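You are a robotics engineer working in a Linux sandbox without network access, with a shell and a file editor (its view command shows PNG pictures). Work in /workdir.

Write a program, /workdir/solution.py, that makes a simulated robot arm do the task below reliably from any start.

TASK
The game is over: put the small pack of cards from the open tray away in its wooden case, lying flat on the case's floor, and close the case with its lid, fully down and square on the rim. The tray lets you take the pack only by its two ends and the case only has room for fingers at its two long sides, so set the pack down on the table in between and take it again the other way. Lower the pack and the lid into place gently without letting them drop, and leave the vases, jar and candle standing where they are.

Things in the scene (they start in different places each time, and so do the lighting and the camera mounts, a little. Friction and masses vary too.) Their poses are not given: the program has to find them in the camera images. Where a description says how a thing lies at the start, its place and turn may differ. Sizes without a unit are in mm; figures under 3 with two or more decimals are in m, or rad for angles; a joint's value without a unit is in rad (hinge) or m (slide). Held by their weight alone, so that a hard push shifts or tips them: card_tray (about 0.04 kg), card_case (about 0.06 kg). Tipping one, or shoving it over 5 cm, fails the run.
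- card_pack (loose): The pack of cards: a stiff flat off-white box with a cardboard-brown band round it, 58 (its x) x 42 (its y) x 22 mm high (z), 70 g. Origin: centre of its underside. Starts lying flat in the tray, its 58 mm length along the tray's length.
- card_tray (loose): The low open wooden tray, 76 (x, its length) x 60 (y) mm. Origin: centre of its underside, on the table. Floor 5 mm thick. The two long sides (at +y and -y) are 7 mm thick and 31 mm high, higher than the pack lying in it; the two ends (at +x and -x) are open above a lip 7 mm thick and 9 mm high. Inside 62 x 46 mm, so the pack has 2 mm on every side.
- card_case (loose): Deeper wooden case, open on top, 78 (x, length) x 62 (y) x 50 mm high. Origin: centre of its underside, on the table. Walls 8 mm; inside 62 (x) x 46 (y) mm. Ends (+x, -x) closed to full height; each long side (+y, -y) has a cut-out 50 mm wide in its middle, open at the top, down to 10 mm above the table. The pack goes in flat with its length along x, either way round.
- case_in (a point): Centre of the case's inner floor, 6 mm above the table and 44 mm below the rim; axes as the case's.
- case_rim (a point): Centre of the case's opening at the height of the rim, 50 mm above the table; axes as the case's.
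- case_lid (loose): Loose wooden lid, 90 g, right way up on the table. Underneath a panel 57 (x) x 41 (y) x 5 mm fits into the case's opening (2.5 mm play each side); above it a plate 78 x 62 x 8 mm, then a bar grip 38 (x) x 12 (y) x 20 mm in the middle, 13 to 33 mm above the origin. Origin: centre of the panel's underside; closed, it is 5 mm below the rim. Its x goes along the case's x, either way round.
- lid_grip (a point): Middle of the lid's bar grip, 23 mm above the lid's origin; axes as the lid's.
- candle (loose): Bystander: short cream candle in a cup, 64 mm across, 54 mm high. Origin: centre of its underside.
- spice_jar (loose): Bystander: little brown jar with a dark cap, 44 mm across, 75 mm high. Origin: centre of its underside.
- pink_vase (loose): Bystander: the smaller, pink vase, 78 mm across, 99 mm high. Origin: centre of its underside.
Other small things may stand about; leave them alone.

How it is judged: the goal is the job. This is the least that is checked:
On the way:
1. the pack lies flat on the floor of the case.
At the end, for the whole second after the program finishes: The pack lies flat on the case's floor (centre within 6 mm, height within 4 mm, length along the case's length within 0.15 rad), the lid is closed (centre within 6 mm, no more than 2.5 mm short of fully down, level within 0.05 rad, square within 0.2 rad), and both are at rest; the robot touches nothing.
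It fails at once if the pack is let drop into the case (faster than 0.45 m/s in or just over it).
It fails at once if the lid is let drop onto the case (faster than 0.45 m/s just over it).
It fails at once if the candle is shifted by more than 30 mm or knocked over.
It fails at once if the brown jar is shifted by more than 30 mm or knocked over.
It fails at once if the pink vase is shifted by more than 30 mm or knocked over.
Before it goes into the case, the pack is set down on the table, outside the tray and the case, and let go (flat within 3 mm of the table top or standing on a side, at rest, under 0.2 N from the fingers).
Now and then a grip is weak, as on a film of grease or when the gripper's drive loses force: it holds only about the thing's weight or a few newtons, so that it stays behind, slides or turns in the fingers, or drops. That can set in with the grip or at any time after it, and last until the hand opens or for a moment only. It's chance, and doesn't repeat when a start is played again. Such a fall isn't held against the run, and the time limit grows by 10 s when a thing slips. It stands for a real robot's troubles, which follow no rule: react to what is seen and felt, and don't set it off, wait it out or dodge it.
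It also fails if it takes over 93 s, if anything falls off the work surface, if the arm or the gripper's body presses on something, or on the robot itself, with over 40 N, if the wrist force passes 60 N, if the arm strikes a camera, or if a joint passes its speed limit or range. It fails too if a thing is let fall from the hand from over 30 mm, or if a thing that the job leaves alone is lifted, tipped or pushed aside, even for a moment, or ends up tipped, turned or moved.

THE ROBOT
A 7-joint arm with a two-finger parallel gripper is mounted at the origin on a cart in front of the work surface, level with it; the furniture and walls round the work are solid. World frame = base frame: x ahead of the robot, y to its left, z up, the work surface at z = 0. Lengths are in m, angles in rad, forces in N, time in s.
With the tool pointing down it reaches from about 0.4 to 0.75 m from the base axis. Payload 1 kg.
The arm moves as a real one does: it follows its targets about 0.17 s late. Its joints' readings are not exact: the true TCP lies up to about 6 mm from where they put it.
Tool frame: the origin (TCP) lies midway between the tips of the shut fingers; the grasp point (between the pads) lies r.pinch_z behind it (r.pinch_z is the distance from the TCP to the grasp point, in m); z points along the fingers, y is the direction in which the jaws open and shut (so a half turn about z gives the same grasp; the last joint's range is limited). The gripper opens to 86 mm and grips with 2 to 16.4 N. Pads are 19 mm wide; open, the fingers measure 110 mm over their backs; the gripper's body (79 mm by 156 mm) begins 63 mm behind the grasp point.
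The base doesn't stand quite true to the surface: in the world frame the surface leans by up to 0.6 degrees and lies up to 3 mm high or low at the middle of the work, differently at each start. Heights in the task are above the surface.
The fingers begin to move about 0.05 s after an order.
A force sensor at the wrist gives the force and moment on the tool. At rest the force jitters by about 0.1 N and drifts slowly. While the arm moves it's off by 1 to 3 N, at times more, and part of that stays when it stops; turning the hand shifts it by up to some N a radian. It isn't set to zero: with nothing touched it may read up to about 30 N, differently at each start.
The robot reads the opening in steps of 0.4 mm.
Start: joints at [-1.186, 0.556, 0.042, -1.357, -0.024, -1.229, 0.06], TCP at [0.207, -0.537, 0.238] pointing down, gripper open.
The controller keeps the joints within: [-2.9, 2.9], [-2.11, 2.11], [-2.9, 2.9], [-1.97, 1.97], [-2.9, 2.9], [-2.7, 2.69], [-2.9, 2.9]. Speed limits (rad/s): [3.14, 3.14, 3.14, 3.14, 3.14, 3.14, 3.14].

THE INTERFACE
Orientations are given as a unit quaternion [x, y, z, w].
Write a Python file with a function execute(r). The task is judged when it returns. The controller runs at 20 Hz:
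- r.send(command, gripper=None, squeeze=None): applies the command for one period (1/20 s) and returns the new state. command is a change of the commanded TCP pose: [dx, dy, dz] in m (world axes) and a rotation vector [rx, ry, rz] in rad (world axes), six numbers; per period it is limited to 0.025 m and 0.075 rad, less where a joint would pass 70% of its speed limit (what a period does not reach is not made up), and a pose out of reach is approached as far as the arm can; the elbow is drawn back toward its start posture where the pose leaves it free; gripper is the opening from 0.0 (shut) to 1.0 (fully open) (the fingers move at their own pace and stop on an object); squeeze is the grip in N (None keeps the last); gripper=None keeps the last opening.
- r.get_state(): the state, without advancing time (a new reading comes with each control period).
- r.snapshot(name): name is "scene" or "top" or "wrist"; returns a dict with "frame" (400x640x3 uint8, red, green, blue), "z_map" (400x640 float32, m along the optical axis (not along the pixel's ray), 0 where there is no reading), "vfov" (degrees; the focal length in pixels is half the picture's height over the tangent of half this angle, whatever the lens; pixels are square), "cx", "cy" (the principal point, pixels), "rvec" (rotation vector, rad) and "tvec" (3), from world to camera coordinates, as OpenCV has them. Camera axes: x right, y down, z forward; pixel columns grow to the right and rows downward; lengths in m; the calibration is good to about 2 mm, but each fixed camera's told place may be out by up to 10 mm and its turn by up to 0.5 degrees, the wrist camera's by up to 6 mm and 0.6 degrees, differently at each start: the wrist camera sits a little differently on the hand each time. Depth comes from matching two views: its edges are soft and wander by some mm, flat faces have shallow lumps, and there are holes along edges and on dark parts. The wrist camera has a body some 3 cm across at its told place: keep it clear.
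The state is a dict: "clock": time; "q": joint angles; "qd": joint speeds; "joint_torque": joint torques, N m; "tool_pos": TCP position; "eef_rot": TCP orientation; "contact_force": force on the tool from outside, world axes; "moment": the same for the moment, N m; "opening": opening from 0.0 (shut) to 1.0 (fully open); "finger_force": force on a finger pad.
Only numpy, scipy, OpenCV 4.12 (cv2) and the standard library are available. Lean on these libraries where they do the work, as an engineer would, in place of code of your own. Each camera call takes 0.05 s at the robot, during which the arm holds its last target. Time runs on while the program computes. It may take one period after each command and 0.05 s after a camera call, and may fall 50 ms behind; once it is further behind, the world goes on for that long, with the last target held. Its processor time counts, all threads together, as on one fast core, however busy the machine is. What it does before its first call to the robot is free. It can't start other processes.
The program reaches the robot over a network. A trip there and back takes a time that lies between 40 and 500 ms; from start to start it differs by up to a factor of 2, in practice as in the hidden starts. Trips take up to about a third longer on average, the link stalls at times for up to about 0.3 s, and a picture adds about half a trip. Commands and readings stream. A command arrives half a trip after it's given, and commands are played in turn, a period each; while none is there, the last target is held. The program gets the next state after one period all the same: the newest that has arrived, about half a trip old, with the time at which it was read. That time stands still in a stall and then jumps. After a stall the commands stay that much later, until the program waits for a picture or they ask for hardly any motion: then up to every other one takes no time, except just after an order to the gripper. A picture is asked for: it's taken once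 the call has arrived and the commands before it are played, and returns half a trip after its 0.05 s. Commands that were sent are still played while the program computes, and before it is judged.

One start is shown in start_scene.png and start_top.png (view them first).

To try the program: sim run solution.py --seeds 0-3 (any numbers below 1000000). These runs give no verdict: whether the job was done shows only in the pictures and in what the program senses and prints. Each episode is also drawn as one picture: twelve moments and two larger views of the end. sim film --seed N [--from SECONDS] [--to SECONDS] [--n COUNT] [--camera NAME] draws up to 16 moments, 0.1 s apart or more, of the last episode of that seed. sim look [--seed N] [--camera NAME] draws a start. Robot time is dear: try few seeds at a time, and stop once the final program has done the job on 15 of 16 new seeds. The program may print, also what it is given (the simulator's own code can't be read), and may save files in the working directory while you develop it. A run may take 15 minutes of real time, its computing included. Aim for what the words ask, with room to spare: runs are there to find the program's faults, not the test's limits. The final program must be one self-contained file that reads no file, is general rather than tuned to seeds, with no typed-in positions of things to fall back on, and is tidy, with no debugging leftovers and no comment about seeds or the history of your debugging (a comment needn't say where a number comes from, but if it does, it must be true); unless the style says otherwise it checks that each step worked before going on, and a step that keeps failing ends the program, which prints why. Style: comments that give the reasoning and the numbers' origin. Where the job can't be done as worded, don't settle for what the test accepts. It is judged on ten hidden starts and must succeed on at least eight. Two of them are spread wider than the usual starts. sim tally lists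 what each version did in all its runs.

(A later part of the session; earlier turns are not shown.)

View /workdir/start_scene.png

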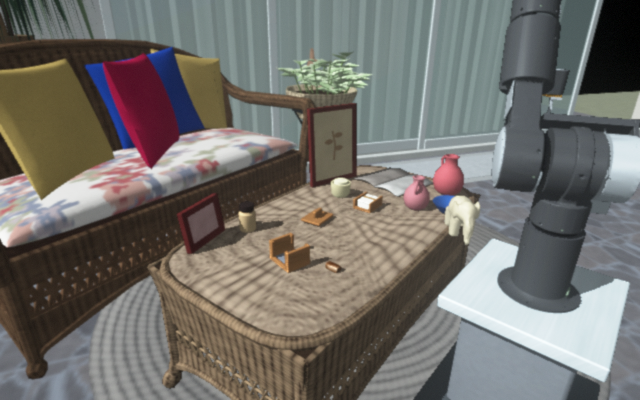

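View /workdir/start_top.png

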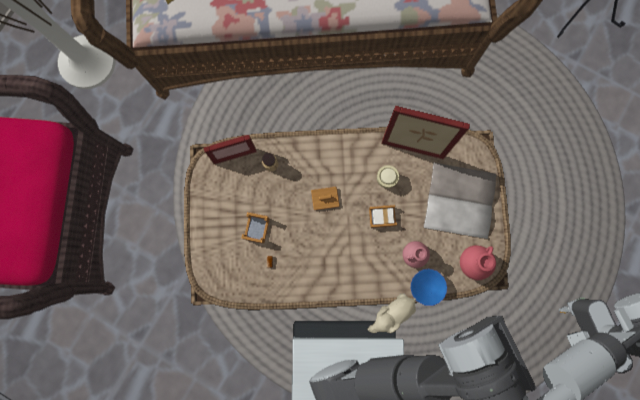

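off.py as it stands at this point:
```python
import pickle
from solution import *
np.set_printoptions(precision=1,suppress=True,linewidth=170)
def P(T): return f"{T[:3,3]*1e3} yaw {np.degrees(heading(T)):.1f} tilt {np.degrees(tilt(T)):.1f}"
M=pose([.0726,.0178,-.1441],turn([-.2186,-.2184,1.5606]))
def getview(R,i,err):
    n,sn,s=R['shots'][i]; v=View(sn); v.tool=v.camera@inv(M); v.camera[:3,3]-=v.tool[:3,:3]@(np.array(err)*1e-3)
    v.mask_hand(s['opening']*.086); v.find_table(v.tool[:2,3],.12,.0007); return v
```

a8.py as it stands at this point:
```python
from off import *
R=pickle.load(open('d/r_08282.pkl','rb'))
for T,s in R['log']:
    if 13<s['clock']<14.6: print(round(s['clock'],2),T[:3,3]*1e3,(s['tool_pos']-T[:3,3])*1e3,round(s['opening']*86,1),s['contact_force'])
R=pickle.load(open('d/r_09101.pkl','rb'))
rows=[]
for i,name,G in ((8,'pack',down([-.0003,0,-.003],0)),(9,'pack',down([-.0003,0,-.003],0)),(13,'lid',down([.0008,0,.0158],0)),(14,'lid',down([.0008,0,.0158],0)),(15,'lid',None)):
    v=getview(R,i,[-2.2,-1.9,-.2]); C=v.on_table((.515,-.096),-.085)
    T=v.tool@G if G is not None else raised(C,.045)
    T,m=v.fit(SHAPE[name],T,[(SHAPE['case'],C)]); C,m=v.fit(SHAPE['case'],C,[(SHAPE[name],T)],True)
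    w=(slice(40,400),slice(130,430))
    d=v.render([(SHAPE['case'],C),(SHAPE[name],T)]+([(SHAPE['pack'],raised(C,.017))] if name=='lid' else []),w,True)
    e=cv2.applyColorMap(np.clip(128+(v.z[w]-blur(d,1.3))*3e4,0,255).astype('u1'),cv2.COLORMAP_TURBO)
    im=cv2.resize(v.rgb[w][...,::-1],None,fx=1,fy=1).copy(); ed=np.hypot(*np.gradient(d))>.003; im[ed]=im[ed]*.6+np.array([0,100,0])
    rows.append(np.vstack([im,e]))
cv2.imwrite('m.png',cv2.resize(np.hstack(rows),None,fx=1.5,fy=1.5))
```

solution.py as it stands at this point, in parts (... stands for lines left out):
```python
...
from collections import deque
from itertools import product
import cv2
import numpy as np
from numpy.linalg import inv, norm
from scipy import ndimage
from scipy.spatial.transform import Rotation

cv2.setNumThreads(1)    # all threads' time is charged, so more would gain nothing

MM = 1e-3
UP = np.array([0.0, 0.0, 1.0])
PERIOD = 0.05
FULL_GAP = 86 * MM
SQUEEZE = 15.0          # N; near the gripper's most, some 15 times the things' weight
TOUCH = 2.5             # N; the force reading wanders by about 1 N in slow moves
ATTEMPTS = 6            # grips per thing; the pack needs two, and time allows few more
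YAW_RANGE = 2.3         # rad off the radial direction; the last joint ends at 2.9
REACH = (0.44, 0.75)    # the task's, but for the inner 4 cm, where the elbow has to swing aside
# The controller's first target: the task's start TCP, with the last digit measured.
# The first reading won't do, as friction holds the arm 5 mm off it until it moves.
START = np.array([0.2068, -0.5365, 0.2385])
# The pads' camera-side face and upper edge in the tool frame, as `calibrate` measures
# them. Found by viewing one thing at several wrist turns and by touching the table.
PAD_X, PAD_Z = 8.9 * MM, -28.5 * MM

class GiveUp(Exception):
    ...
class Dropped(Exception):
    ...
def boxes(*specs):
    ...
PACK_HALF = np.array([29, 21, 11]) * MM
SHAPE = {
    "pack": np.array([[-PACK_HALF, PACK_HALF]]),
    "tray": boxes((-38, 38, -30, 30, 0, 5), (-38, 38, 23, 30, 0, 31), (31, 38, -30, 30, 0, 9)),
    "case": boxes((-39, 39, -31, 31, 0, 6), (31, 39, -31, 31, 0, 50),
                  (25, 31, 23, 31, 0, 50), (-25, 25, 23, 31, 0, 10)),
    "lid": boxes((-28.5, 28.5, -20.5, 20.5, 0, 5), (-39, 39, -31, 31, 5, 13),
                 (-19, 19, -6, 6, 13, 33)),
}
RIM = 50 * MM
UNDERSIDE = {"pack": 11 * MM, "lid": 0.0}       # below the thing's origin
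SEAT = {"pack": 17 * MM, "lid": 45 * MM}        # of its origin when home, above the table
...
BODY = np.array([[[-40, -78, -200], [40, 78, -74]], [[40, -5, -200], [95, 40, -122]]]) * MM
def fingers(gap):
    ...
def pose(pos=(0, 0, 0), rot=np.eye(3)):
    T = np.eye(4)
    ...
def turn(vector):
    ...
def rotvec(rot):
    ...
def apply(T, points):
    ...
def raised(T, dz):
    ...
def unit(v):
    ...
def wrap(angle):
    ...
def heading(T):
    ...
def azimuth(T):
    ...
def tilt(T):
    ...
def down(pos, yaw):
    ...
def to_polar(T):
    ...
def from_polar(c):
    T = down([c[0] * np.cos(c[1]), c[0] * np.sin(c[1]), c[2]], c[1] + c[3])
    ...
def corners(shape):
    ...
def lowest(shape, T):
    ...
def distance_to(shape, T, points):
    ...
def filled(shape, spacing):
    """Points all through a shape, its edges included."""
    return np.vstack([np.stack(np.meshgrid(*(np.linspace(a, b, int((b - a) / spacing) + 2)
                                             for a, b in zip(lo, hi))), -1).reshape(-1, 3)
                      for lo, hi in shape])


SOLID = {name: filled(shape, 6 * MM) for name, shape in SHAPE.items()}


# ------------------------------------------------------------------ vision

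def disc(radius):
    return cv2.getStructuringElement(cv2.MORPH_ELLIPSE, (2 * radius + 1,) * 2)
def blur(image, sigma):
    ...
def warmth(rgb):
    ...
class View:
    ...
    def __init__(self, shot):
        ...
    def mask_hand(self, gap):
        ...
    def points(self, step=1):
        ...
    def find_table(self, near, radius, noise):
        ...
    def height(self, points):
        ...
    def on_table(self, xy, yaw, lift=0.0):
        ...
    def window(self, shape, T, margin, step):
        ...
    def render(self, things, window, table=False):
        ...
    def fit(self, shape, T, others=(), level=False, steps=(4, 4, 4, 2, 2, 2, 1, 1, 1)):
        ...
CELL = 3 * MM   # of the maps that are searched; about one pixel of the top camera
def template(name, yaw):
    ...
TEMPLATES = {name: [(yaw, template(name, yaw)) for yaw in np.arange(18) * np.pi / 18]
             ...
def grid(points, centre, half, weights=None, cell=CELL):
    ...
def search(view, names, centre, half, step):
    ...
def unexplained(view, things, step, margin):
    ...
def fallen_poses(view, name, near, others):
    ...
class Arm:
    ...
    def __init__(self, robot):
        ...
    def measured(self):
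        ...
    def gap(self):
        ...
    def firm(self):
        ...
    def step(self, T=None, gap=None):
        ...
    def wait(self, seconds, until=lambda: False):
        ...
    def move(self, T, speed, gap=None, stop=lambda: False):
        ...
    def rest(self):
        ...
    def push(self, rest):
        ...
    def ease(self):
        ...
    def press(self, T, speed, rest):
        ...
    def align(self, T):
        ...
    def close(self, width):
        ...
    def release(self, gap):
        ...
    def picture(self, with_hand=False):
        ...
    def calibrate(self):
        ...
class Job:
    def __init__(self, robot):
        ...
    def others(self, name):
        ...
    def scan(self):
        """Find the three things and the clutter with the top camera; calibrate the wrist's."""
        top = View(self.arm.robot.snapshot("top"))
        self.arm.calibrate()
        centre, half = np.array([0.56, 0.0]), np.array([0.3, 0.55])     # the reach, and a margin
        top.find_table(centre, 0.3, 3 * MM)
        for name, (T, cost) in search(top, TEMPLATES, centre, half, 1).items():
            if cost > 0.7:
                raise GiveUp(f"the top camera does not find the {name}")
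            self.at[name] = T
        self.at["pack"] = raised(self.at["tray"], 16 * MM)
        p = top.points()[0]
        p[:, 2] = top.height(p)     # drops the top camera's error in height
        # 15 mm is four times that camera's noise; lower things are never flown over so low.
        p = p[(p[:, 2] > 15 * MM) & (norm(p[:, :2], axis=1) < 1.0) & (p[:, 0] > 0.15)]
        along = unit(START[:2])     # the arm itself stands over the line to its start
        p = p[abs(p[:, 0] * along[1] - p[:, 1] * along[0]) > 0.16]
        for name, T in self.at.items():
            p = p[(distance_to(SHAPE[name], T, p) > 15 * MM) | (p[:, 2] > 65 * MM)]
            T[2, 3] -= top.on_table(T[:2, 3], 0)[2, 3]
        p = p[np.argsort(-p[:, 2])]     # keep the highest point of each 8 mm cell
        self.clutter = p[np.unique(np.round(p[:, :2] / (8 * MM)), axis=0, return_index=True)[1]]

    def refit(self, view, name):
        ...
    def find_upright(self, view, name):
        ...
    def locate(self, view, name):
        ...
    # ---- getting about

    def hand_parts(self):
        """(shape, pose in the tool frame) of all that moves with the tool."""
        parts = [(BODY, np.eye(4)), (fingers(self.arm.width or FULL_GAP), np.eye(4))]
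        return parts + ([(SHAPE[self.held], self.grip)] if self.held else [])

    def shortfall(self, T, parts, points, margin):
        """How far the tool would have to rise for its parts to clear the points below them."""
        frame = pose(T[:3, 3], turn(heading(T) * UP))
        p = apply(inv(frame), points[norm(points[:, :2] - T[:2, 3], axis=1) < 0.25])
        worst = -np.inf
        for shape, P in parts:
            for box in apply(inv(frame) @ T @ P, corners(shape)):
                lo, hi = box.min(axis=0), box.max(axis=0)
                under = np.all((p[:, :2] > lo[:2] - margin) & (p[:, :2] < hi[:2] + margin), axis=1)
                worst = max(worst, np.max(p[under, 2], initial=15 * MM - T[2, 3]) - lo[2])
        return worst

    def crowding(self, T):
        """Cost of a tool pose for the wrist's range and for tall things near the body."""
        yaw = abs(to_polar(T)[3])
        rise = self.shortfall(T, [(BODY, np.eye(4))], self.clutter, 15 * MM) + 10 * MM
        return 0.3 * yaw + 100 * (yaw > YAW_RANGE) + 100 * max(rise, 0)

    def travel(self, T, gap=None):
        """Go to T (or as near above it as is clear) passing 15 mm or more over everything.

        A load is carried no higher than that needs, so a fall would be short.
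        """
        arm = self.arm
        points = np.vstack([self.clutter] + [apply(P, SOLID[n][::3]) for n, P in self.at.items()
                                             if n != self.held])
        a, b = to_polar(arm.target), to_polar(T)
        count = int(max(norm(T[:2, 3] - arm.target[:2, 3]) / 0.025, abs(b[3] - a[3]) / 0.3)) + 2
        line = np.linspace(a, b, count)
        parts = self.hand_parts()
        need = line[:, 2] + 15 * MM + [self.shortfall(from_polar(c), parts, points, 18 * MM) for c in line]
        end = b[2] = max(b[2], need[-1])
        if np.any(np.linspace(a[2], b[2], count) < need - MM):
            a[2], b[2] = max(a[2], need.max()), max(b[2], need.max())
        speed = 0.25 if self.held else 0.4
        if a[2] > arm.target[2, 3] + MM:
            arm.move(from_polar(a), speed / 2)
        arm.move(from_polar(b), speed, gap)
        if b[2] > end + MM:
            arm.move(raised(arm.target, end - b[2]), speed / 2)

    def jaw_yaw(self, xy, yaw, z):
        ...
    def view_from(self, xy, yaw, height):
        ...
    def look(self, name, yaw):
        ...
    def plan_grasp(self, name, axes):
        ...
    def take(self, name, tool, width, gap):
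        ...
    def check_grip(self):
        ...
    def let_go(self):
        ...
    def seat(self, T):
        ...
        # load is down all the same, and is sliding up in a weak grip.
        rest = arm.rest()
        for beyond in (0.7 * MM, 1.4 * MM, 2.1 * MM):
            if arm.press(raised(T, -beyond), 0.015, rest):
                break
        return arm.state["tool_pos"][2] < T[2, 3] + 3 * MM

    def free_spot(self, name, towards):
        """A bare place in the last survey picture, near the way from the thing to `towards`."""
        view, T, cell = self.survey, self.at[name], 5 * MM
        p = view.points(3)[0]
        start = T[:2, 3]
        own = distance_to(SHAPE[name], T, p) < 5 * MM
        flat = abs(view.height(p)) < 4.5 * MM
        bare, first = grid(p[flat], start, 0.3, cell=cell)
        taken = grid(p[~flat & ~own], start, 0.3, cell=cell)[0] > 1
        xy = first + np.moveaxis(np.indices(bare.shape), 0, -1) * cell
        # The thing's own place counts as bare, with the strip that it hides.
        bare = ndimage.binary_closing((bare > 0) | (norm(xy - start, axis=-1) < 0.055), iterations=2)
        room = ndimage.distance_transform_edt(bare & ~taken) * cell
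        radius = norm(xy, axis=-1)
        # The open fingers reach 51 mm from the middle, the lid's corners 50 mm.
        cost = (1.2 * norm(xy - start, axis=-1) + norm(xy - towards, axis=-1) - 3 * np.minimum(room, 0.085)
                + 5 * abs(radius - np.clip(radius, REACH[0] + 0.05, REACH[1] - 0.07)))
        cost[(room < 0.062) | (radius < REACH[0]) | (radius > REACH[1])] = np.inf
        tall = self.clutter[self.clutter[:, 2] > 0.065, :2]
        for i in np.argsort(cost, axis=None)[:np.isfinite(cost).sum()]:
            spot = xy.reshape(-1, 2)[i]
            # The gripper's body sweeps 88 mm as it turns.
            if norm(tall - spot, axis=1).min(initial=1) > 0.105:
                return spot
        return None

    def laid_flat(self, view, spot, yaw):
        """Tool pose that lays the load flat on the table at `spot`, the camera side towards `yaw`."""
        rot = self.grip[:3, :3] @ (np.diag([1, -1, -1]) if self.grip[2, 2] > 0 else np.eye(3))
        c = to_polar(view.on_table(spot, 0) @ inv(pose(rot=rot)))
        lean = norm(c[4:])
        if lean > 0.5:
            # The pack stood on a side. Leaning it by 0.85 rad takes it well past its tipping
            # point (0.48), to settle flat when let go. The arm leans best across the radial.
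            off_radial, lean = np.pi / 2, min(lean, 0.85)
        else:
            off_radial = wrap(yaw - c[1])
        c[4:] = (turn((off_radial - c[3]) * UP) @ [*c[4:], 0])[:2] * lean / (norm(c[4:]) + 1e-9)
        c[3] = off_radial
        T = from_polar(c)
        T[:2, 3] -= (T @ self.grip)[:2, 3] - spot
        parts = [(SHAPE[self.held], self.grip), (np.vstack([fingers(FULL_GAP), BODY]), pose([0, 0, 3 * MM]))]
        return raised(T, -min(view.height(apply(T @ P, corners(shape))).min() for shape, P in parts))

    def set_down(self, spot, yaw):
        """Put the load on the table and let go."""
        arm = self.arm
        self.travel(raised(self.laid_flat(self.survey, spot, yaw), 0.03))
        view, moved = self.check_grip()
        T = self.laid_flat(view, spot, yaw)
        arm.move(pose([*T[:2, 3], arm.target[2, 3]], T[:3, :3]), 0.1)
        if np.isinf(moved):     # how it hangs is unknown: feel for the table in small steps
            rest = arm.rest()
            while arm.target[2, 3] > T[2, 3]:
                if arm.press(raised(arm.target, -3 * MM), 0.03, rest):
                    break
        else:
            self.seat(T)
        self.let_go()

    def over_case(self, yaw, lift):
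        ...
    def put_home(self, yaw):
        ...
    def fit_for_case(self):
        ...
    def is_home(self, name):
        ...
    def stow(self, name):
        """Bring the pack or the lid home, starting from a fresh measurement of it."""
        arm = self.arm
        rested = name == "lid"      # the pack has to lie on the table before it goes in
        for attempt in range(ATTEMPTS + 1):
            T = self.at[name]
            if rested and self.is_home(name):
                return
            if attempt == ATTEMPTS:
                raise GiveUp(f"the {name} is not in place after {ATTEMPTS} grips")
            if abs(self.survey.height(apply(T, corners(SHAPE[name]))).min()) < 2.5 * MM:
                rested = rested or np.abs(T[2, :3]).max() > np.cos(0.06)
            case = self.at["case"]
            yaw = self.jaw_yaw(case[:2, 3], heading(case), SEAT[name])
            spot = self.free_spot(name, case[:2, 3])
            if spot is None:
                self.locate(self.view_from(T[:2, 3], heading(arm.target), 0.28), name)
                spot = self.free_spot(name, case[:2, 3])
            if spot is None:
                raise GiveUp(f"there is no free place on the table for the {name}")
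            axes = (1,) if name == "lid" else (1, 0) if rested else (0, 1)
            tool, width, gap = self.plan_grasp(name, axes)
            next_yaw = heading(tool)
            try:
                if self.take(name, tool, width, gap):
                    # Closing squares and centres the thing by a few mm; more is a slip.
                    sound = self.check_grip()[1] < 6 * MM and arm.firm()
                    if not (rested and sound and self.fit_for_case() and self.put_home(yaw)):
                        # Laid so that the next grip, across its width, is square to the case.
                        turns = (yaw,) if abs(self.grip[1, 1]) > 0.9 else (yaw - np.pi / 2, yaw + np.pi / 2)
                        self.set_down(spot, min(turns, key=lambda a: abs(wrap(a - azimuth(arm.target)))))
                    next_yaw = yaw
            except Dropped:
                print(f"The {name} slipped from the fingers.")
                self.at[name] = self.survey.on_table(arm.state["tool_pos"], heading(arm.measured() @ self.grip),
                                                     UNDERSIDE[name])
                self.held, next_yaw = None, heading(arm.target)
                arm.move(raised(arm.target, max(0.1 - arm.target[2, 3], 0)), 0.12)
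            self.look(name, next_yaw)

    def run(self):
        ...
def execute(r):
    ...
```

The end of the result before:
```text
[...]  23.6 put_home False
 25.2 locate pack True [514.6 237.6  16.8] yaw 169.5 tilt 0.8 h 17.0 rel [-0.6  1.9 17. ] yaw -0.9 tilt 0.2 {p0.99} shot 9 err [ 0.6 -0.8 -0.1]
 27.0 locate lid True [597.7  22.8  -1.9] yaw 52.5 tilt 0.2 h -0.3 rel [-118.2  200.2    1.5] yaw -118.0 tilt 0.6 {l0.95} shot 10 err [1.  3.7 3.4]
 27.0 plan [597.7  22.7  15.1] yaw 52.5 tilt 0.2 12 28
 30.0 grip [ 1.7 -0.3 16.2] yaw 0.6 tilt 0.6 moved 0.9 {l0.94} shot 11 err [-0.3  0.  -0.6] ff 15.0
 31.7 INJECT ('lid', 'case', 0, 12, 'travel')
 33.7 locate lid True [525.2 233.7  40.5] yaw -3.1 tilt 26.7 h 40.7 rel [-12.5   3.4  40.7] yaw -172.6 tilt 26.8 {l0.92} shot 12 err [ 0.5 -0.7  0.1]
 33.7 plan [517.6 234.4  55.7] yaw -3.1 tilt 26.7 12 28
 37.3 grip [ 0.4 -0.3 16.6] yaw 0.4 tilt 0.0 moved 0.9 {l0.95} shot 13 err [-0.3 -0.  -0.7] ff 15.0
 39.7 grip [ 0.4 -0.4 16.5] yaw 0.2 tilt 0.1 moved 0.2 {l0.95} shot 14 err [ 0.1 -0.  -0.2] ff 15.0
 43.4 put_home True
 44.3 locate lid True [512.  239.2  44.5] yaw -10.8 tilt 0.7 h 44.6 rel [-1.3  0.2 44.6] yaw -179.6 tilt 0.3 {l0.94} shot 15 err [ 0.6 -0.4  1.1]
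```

```bash
cd /workdir; sed -n '/INJECT/,$p' d/r_10027.txt | cut -c1-170 | head -60; sim film --seed 14 --from 23 --to 46 --n 16 --camera scene; sim film --seed 14 --from 23 --to 46 --n 16 --camera wrist
```

```text
 22.4 INJECT ('pack', 'case', 0, 16, 'travel')
 22.6 travel [620.5 -24.6  74.4] yaw 10.7 tilt 0.5
 24.0 travel [619.9 -23.4 100. ] yaw 10.7 tilt 0.0
 24.7   refit case False [621.2 -24.6   2.1] yaw 10.6 tilt 0.7 {p0.13 c0.70}
 24.7   refit case True [622.5 -24.6   1.8] yaw 8.7 tilt 0.7 {p0.35 p0.72 p0.99 c0.98}
 24.7 locate pack True [619.9 -10.5  39.5] yaw -83.1 tilt 85.9 h 37.8 rel [ 0.  14.2 37.8] yaw -87.2 tilt 86.4 {p0.99} shot 8 err [ 0.2 -0.1 -0.3]
 24.7 spot [632.4  77. ]
 24.7 plan [620.2 -12.6  54.4] yaw 36.9 tilt 8.2 42 58
 25.4 travel [620.7 -16.9  84.1] yaw 36.9 tilt 8.2
 26.9 close True 41.9 15.0 err [-0.6  0.1 -0.2]
 28.5 grip [-0.5 -0.1 15.1] yaw -95.9 tilt 90.0 moved 1.0 {p1.00} shot 9 err [-0.   0.1 -0.3] ff 15.0
 31.4 travel [633.8  66.  254. ] yaw 96.9 tilt 48.7
 32.1 grip [-0.5  0.3 15. ] yaw -122.2 tilt 89.8 moved 0.5 {p0.99} shot 10 err [ 1.8 -2.4  2.9] ff 15.0
 37.8 press False err [-0.2  0.   0.3] fz [-3.5 -3.5 -3.7 -3.7 -3.8 -3.7]
 38.6 press True err [-0.1 -0.2  0.5] fz [-1.9 -1.7 -1.4 -1.1 -0.7 -0.6]
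 43.7 travel [632.3  76.8 100. ] yaw 8.7 tilt 0.0
 44.4   refit case True [622.1 -24.1   1.3] yaw 8.6 tilt 0.7 {p0.89 c0.98}
 44.4   refit lid True [570.5 165.8   0.7] yaw 51.7 tilt 0.7 {l0.95}
 44.4 locate pack True [634.8  66.6  12.4] yaw -83.6 tilt 0.6 h 10.9 rel [26.3 87.8 10.9] yaw -92.2 tilt 0.1 {p1.00} shot 11 err [0.6 1.2 1.9]
 44.4 spot [632.3  79.1]
 44.4 plan [634.9  66.6   9.4] yaw 96.4 tilt 0.7 42 58
 45.9 travel [634.5  66.6  39.4] yaw 96.4 tilt 0.7
 47.4 close True 41.9 15.1 err [-0.2  0.1  0.1]
 48.8 grip [-0.7 -0.1 -2.8] yaw 179.9 tilt 0.3 moved 0.6 {p0.98} shot 12 err [-0.2  0.2 -0.4] ff 15.0
 50.8 travel [621.9 -24.2  75.2] yaw 8.5 tilt 0.8
 51.9 grip [-0.7 -0.1 -2.9] yaw 179.8 tilt 0.4 moved 0.1 {p0.99} shot 13 err [ 0.1 -0.5 -0.5] ff 15.0
 51.9   refit case True [622.4 -24.8   1.9] yaw 8.9 tilt 0.7 {c0.96}
 53.5 press False err [-0.1 -0.1  0.3] fz [-3.5 -4.  -4.  -3.9 -3.8 -3.8]
 55.7 press True err [ 0.1 -0.1  0.5] fz [-3.5 -2.2 -1.9 -0.8 -0.1  0.2]
 56.9 put_home True
 57.5 travel [622.2 -24.9 100. ] yaw 8.6 tilt 0.0
 58.2   refit case True [623.1 -24.7   1.8] yaw 8.9 tilt 0.7 {p0.97 c0.97}
 58.2 locate pack True [623.6 -24.6  18.7] yaw -170.7 tilt 0.8 h 16.9 rel [ 0.8 -0.  16.9] yaw -179.6 tilt 0.2 {p0.98} shot 14 err [-0.2  0.1 -0.7]
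 58.2 HOME pack
 59.1 travel [570.5 165.8 100. ] yaw 51.7 tilt 0.0
 59.9   refit tray True [522.2 271.5   0.5] yaw 106.1 tilt 0.5 {l0.96 t0.97}
 59.9 locate lid True [570.6 165.7   0.4] yaw 51.4 tilt 0.6 h -0.3 rel [-22.4 196.2  -0.6] yaw 42.5 tilt 0.3 {l0.97} shot 15 err [1.6 0.5 1.3]
 59.9 spot [553.1 158.2]
 59.9 plan [570.5 165.6  17.4] yaw 51.4 tilt 0.5 12 28
 60.3 travel [570.2 165.6  47.4] yaw 51.4 tilt 0.5
 61.8 close True 11.9 15.0 err [-1.7 -0.6 -0.7]
 63.1 grip [ 0.7 -0.2 16.5] yaw 0.3 tilt 0.7 moved 1.4 {l0.95} shot 16 err [-0.2 -0.  -0.4] ff 15.0
 64.5 INJECT ('lid', 'case', 0, 45, 'travel')
 64.8 travel [621.7 -24.9  84.1] yaw 9.2 tilt 0.1
 66.0 travel [621.7 -23.5 100. ] yaw 9.2 tilt 0.0
 66.7   refit case True [623.5 -28.4   1.8] yaw 9.9 tilt 0.7 {l0.76 c0.90}
 66.7   refit case True [623.5 -28.7   1.8] yaw 9.8 tilt 0.7 {l0.93 c0.90}
 66.7 locate lid True [607.4  32.4   1.2] yaw 10.1 tilt 1.3 h -0.4 rel [-5.5 63.  -0.4] yaw 0.3 tilt 0.6 {l0.93} shot 17 err [ 0.6 -0.2  0.5]
 66.7 spot [639.9  79.9]
 66.7 plan [607.   32.5  18.1] yaw 10.1 tilt 0.7 12 28
 67.2 travel [606.7  32.6  66.4] yaw 10.1 tilt 0.7
 68.8 close True 11.9 15.0 err [0.1 0.  0.1]
 70.4 travel [603.6  31.9 100. ] yaw 10.1 tilt 0.0
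 71.2   refit case True [623.4 -28.3   1.7] yaw 9.9 tilt 0.7 {l0.97 c0.92}
 71.2 locate lid True [604.5  32.7   1.1] yaw 9.8 tilt 0.9 h -0.3 rel [-8.1 63.4 -0.3] yaw -0.0 tilt 0.2 {l0.96} shot 18 err [ 0.2 -0.1  0.1]
 71.2 spot [602.   65.2]
 71.2 plan [604.3  32.8  18.1] yaw 9.8 tilt 0.7 12 28
 71.5 travel [603.9  32.8  66.3] yaw 9.8 tilt 0.7
 73.2 close True 11.9 15.0 err [ 0.1 -0.   0.3]
 74.9 grip [-1.1 -0.3 17.5] yaw 0.2 tilt 0.8 moved 1.6 {l0.94} shot 19 err [-0.3 -0.  -0.3] ff 13.2
picture: /workdir/pics/part_0_14.png
picture: /workdir/pics/part_1_14.png
```

View /workdir/pics/part_0_14.png

```bash
cd /workdir; cat > a8.py <<'E'
from off import *
R=pickle.load(open('d/r_10027.pkl','rb'))
for T,s in R['log']:
    if 68.6<s['clock']<69.8: print(round(s['clock'],2),T[:3,3]*1e3,(s['tool_pos']-T[:3,3])*1e3,round(s['opening']*86,1),round(s['finger_force'],1),s['contact_force'])
E
python3 a8.py
```

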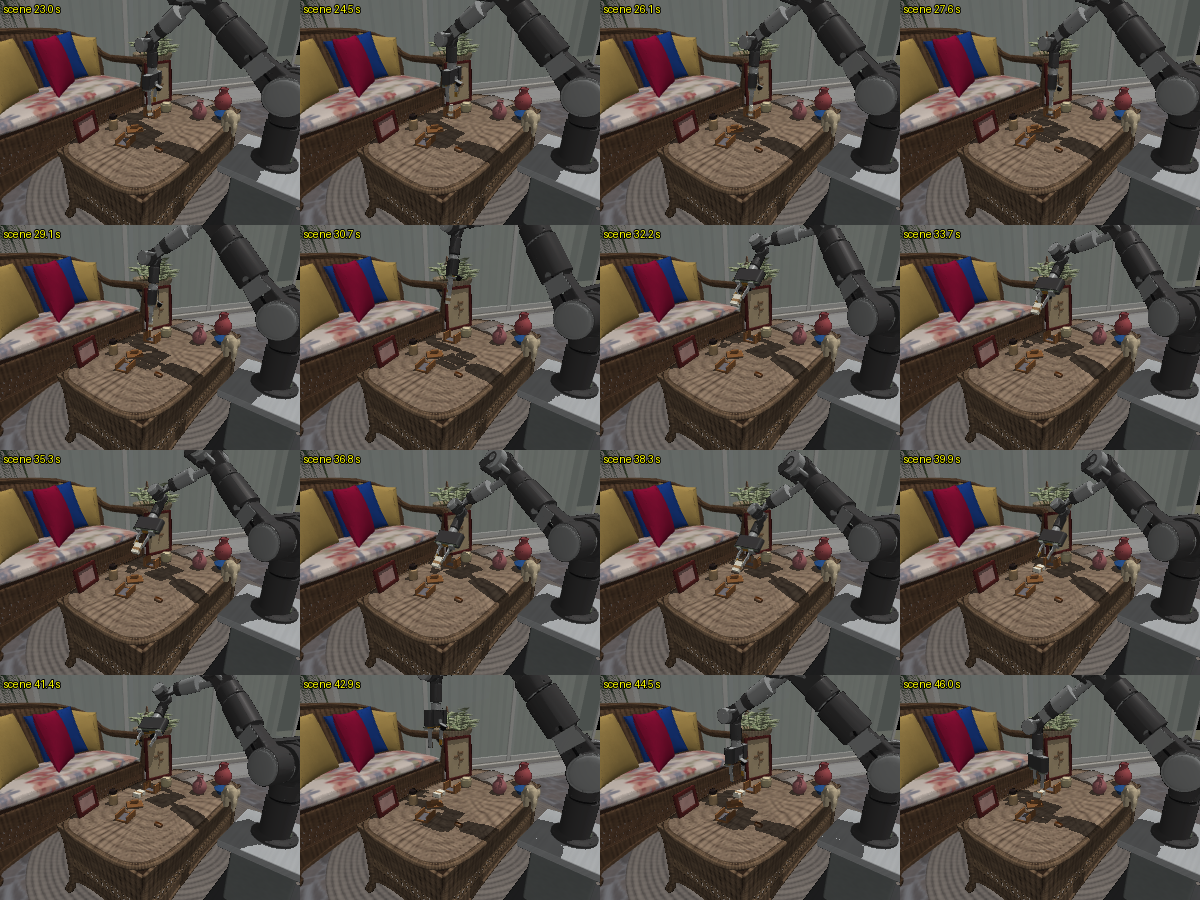

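```text
68.64 [607.   32.5  18.1] [0.1 0.3 0.4] 28.2 0.0 [ 8.   5.5 -3.3]
68.69 [607.   32.5  18.1] [0.1 0.2 0.3] 27.8 0.0 [ 8.2  5.7 -3.2]
68.73 [607.   32.5  18.1] [0.1 0.2 0.2] 24.2 0.0 [ 8.   5.7 -3.3]
68.79 [607.   32.5  18.1] [0.  0.1 0.1] 15.2 0.0 [ 8.3  5.7 -3.2]
68.84 [607.   32.5  18.1] [0.1 0.  0.1] 11.9 15.0 [ 8.2  5.7 -3. ]
68.88 [607.   32.5  18.1] [0.1 0.  0.1] 11.9 15.0 [ 8.   5.9 -2.9]
68.95 [607.   32.5  18.4] [ 0.1  0.1 -0.2] 11.9 15.0 [ 8.   5.9 -2.3]
69.0 [607.   32.5  19.3] [ 0.1  0.  -1. ] 11.9 15.0 [ 7.9  6.  -1.7]
69.03 [607.   32.5  21.2] [ 0.1  0.  -3.1] 11.9 8.9 [ 8.   5.9 -2.4]
69.09 [607.   32.5  24.2] [ 0.1  0.  -6.4] 11.9 6.9 [ 8.   5.6 -2.8]
69.12 [607.   32.5  28. ] [  0.   -0.  -10.2] 11.9 6.8 [ 8.2  6.  -2.7]
69.18 [607.   32.5  31.9] [  0.   -0.  -14.1] 11.9 6.7 [ 8.2  6.  -2.5]
69.24 [607.   32.5  35.8] [ -0.   -0.  -18.1] 11.9 6.7 [ 8.3  6.1 -2.6]
69.29 [607.   32.5  39.7] [ -0.   -0.  -22.1] 11.9 6.7 [ 8.1  6.1 -2.5]
69.32 [607.   32.5  43.7] [ -0.  -0. -26.] 11.9 6.7 [ 8.3  6.  -3.2]
69.4 [607.   32.5  47.6] [ -2.6  -0.2 -29.4] 11.9 6.7 [ 8.1  5.7 -4.5]
69.44 [607.   32.5  51.5] [ -3.5  -0.3 -31.5] 11.9 6.7 [ 8.   6.  -5.3]
69.49 [607.   32.5  55.5] [ -2.7  -0.3 -31.4] 11.9 6.7 [ 7.8  7.  -4.3]
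69.52 [607.   32.5  59.4] [ -2.6  -0.4 -33.1] 11.9 6.7 [ 8.2  6.4 -3.5]
69.59 [607.   32.5  63.3] [ -3.5  -0.5 -30.8] 11.5 6.7 [ 7.8  5.8 -3.5]
69.65 [607.   32.5  67.2] [ -3.4  -0.6 -29.7] 4.0 0.0 [ 7.5  5.9 -3.7]
69.7 [607.   32.5  71.2] [ -2.5  -0.5 -29. ] 1.4 0.0 [ 8.1  6.2 -3.8]
69.74 [607.   32.5  71.5] [ -1.8  -0.3 -25.5] 0.7 0.0 [ 8.6  5.9 -3. ]
```

```bash
cd /workdir; python3 - <<'E'
s=open('solution.py').read()
def sub(a,b,new):
    global s
    i=s.index(a); j=s.index(b,i); s=s[:i]+new+s[j:]
def rep(a,b):
    global s
    assert a in s,a
    s=s.replace(a,b)
sub("    def shortfall(","    def crowding",'')
rep('''SOLID = {name''','''def shortfall(tool, parts, points, margin):
    """How far the tool would have to rise for its parts, widened by `margin`, to clear the points.

    Parts are (shape, pose in the tool frame). A plumb line through each point is cut
    with each box; where it enters is the box's underside.
    """
    points = points[norm(points[:, :2] - tool[:2, 3], axis=1) < 0.3]
    wider = np.array([margin, margin, 0])
    worst = -np.inf
    for shape, P in parts:
        T = tool @ P
        p, plumb = apply(inv(T), points), T[2, :3] + 1e-9
        for lo, hi in shape:
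            a, b = (lo - wider - p) / plumb, (hi + wider - p) / plumb
            enter, leave = np.minimum(a, b).max(axis=1), np.maximum(a, b).min(axis=1)
            worst = np.max(-enter[enter < leave], initial=worst)
        worst = max(worst, LOW - lowest(shape, T))
    return worst


SOLID = {name''')
s=s.replace("self.shortfall(","shortfall(")
rep('''# The controller's first target''','''LOW = 15 * MM           # four times the top camera's noise; anything lower may be anywhere
# The controller's first target''')
rep('''        # 15 mm is four times that camera's noise; lower things are never flown over so low.
        p = p[(p[:, 2] > 15 * MM)''','''        p = p[(p[:, 2] > LOW)''')
rep("# N; near the gripper's most, some 15 times the things' weight","# N; near the gripper's most, while the things weigh under 1 N")
sub("    def laid_flat","    def set_down",'''    def laid_flat(self, view, spot, yaw):
        """Tool pose that lays the load flat on the table at `spot`, the camera side towards `yaw`."""
        parts = [(SHAPE[self.held], self.grip), (np.vstack([fingers(FULL_GAP), BODY]), pose([0, 0, 3 * MM]))]
        options = []
        for flip in (np.eye(3), np.diag([1, -1, -1])):      # which face goes up
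            rot = self.grip[:3, :3] @ flip
            if rot[2, 2] > 0.3:     # that face looks away from the hand
                continue
            c = to_polar(view.on_table(spot, 0) @ inv(pose(rot=rot)))
            lean = np.arccos(np.clip(-rot[2, 2], -1, 1))
            # A pack that stood on a side is leant by 0.85 rad, well past its tipping point
            # (0.48), to settle flat when let go. The arm has room for that across the radial.
            for off_radial in (-np.pi / 2, np.pi / 2) if lean > 0.5 else (wrap(yaw - c[1]),):
                axis = (turn((off_radial - c[3]) * UP) @ [*c[4:], 0])[:2]
                T = from_polar([*c[:3], off_radial, *axis * min(1, 0.85 / (norm(axis) + 1e-9))])
                T[:2, 3] -= (T @ self.grip)[:2, 3] - spot
                options.append(raised(T, -min(view.height(apply(T @ P, corners(shape))).min()
                                              for shape, P in parts)))
        return min(options, key=lambda T: self.crowding(T) + norm(rotvec(inv(T) @ self.arm.target)))

''')
sub('''            if abs(self.survey.height(apply(T, corners''','''            axes = (1,) if''','''            on_table = (abs(self.survey.height(apply(T, corners(SHAPE[name]))).min()) < 2.5 * MM
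                        and np.abs(T[2, :3]).max() > np.cos(0.06))
            rested = rested or on_table
            case = self.at["case"]
            yaw = self.jaw_yaw(case[:2, 3], heading(case), SEAT[name])
            spot = self.choose_spot(name, on_table)
''')
rep('''    def laid_flat(''','''    def choose_spot(self, name, on_table):
        """Where to set a thing down: chosen before it is taken, while the view is free."""
        spot = self.free_spot(name)
        if spot is None and on_table:
            return self.at[name][:2, 3].copy()
        if spot is None:    # from higher up more of the table shows
            self.view_from(self.at[name][:2, 3], heading(self.arm.target), 0.28)
            spot = self.free_spot(name)
        if spot is None:
            raise GiveUp(f"there is no free place on the table for the {name}")
        return spot

    def laid_flat(''')
rep("def free_spot(self, name, towards):","def free_spot(self, name):")
rep("near the way from the thing to `towards`.","near the way from the thing to the case.")
rep("        start = T[:2, 3]\n","        start, towards = T[:2, 3], self.at[\"case\"][:2, 3]\n")
open('solution.py','w').write(s)
E
cat > a10.py <<'E'
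from off import *
import glob, solution
for f in sorted(glob.glob('d/r_*.pkl')):
    R=pickle.load(open(f,'rb')); sn=R['shots'][0][1]; c,h=np.array([.56,0]),np.array([.3,.55])
    v=View(sn); v.find_table(c,.3,.003); F=search(v,TEMPLATES,c,h,1); o=[]
    p=(np.dstack([*np.meshgrid(v.ray_x,v.ray_y),np.ones((400,640))])*v.z[...,None]); p=apply(v.camera,p)
    for n,(T,cost) in F.items():
        keep=v.sound.copy(); v.sound&=norm(p[...,:2]-T[:2,3],axis=-1)>.055
        T2,c2=search(v,[n],c,h,1)[n]; v.sound=keep
        o.append(f"{n} {cost:.2f}/{c2:.2f} {T2[:2,3]*1e3}")
    print(f[-9:],o)
E
python3 a10.py
```

```text
05577.pkl ['tray 0.21/0.68 [570.5 364.5]', 'case 0.21/0.40 [ 777.5 -328.5]', 'lid 0.04/0.78 [438.5 -16.5]']
06357.pkl ['tray 0.22/0.64 [654.5 -52.5]', 'case 0.22/0.55 [ 783.5 -322.5]', 'lid 0.10/0.81 [405.5 259.5]']
06614.pkl ['tray 0.20/0.65 [459.5 -34.5]', 'case 0.21/0.53 [ 768.5 -316.5]', 'lid 0.09/0.86 [393.5 298.5]']
07693.pkl ['tray 0.19/0.65 [648.5 -76.5]', 'case 0.20/0.47 [ 750.5 -316.5]', 'lid 0.09/0.72 [408.5 -94.5]']
07768.pkl ['tray 0.16/0.66 [ 783.5 -346.5]', 'case 0.16/0.49 [ 783.5 -334.5]', 'lid 0.05/0.74 [ 525.5 -106.5]']
08282.pkl ['tray 0.27/0.61 [780.5 331.5]', 'case 0.21/0.43 [ 768.5 -334.5]', 'lid 0.10/0.65 [780.5 337.5]']
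08289.pkl ['tray 0.20/0.66 [ 768.5 -346.5]', 'case 0.20/0.47 [ 768.5 -334.5]', 'lid 0.06/0.81 [384.5 271.5]']
08893.pkl ['tray 0.26/0.71 [ 603.5 -277.5]', 'case 0.23/0.49 [ 759.5 -319.5]', 'lid 0.10/0.69 [774.5 364.5]']
09101.pkl ['tray 0.24/0.58 [ 657.5 -100.5]', 'case 0.18/0.42 [ 759.5 -310.5]', 'lid 0.10/0.66 [756.5 391.5]']
09129.pkl ['tray 0.21/0.73 [ 597.5 -277.5]', 'case 0.18/0.53 [ 756.5 -325.5]', 'lid 0.07/0.83 [561.5 -22.5]']
09323.pkl ['tray 0.20/0.63 [510.5 247.5]', 'case 0.16/0.54 [ 774.5 -322.5]', 'lid 0.04/0.76 [ 780.5 -334.5]']
09369.pkl ['tray 0.24/0.66 [441.5  28.5]', 'case 0.15/0.40 [ 780.5 -322.5]', 'lid 0.11/0.70 [777.5 376.5]']
09810.pkl ['tray 0.25/0.63 [ 663.5 -139.5]', 'case 0.29/0.56 [ 768.5 -316.5]', 'lid 0.10/0.77 [573.5 -61.5]']
10027.pkl ['tray 0.21/0.63 [ 762.5 -316.5]', 'case 0.31/0.46 [ 759.5 -301.5]', 'lid 0.08/0.78 [516.5 262.5]']
10238.pkl ['tray 0.21/0.67 [ 774.5 -325.5]', 'case 0.18/0.59 [ 780.5 -316.5]', 'lid 0.05/0.67 [777.5 382.5]']
```

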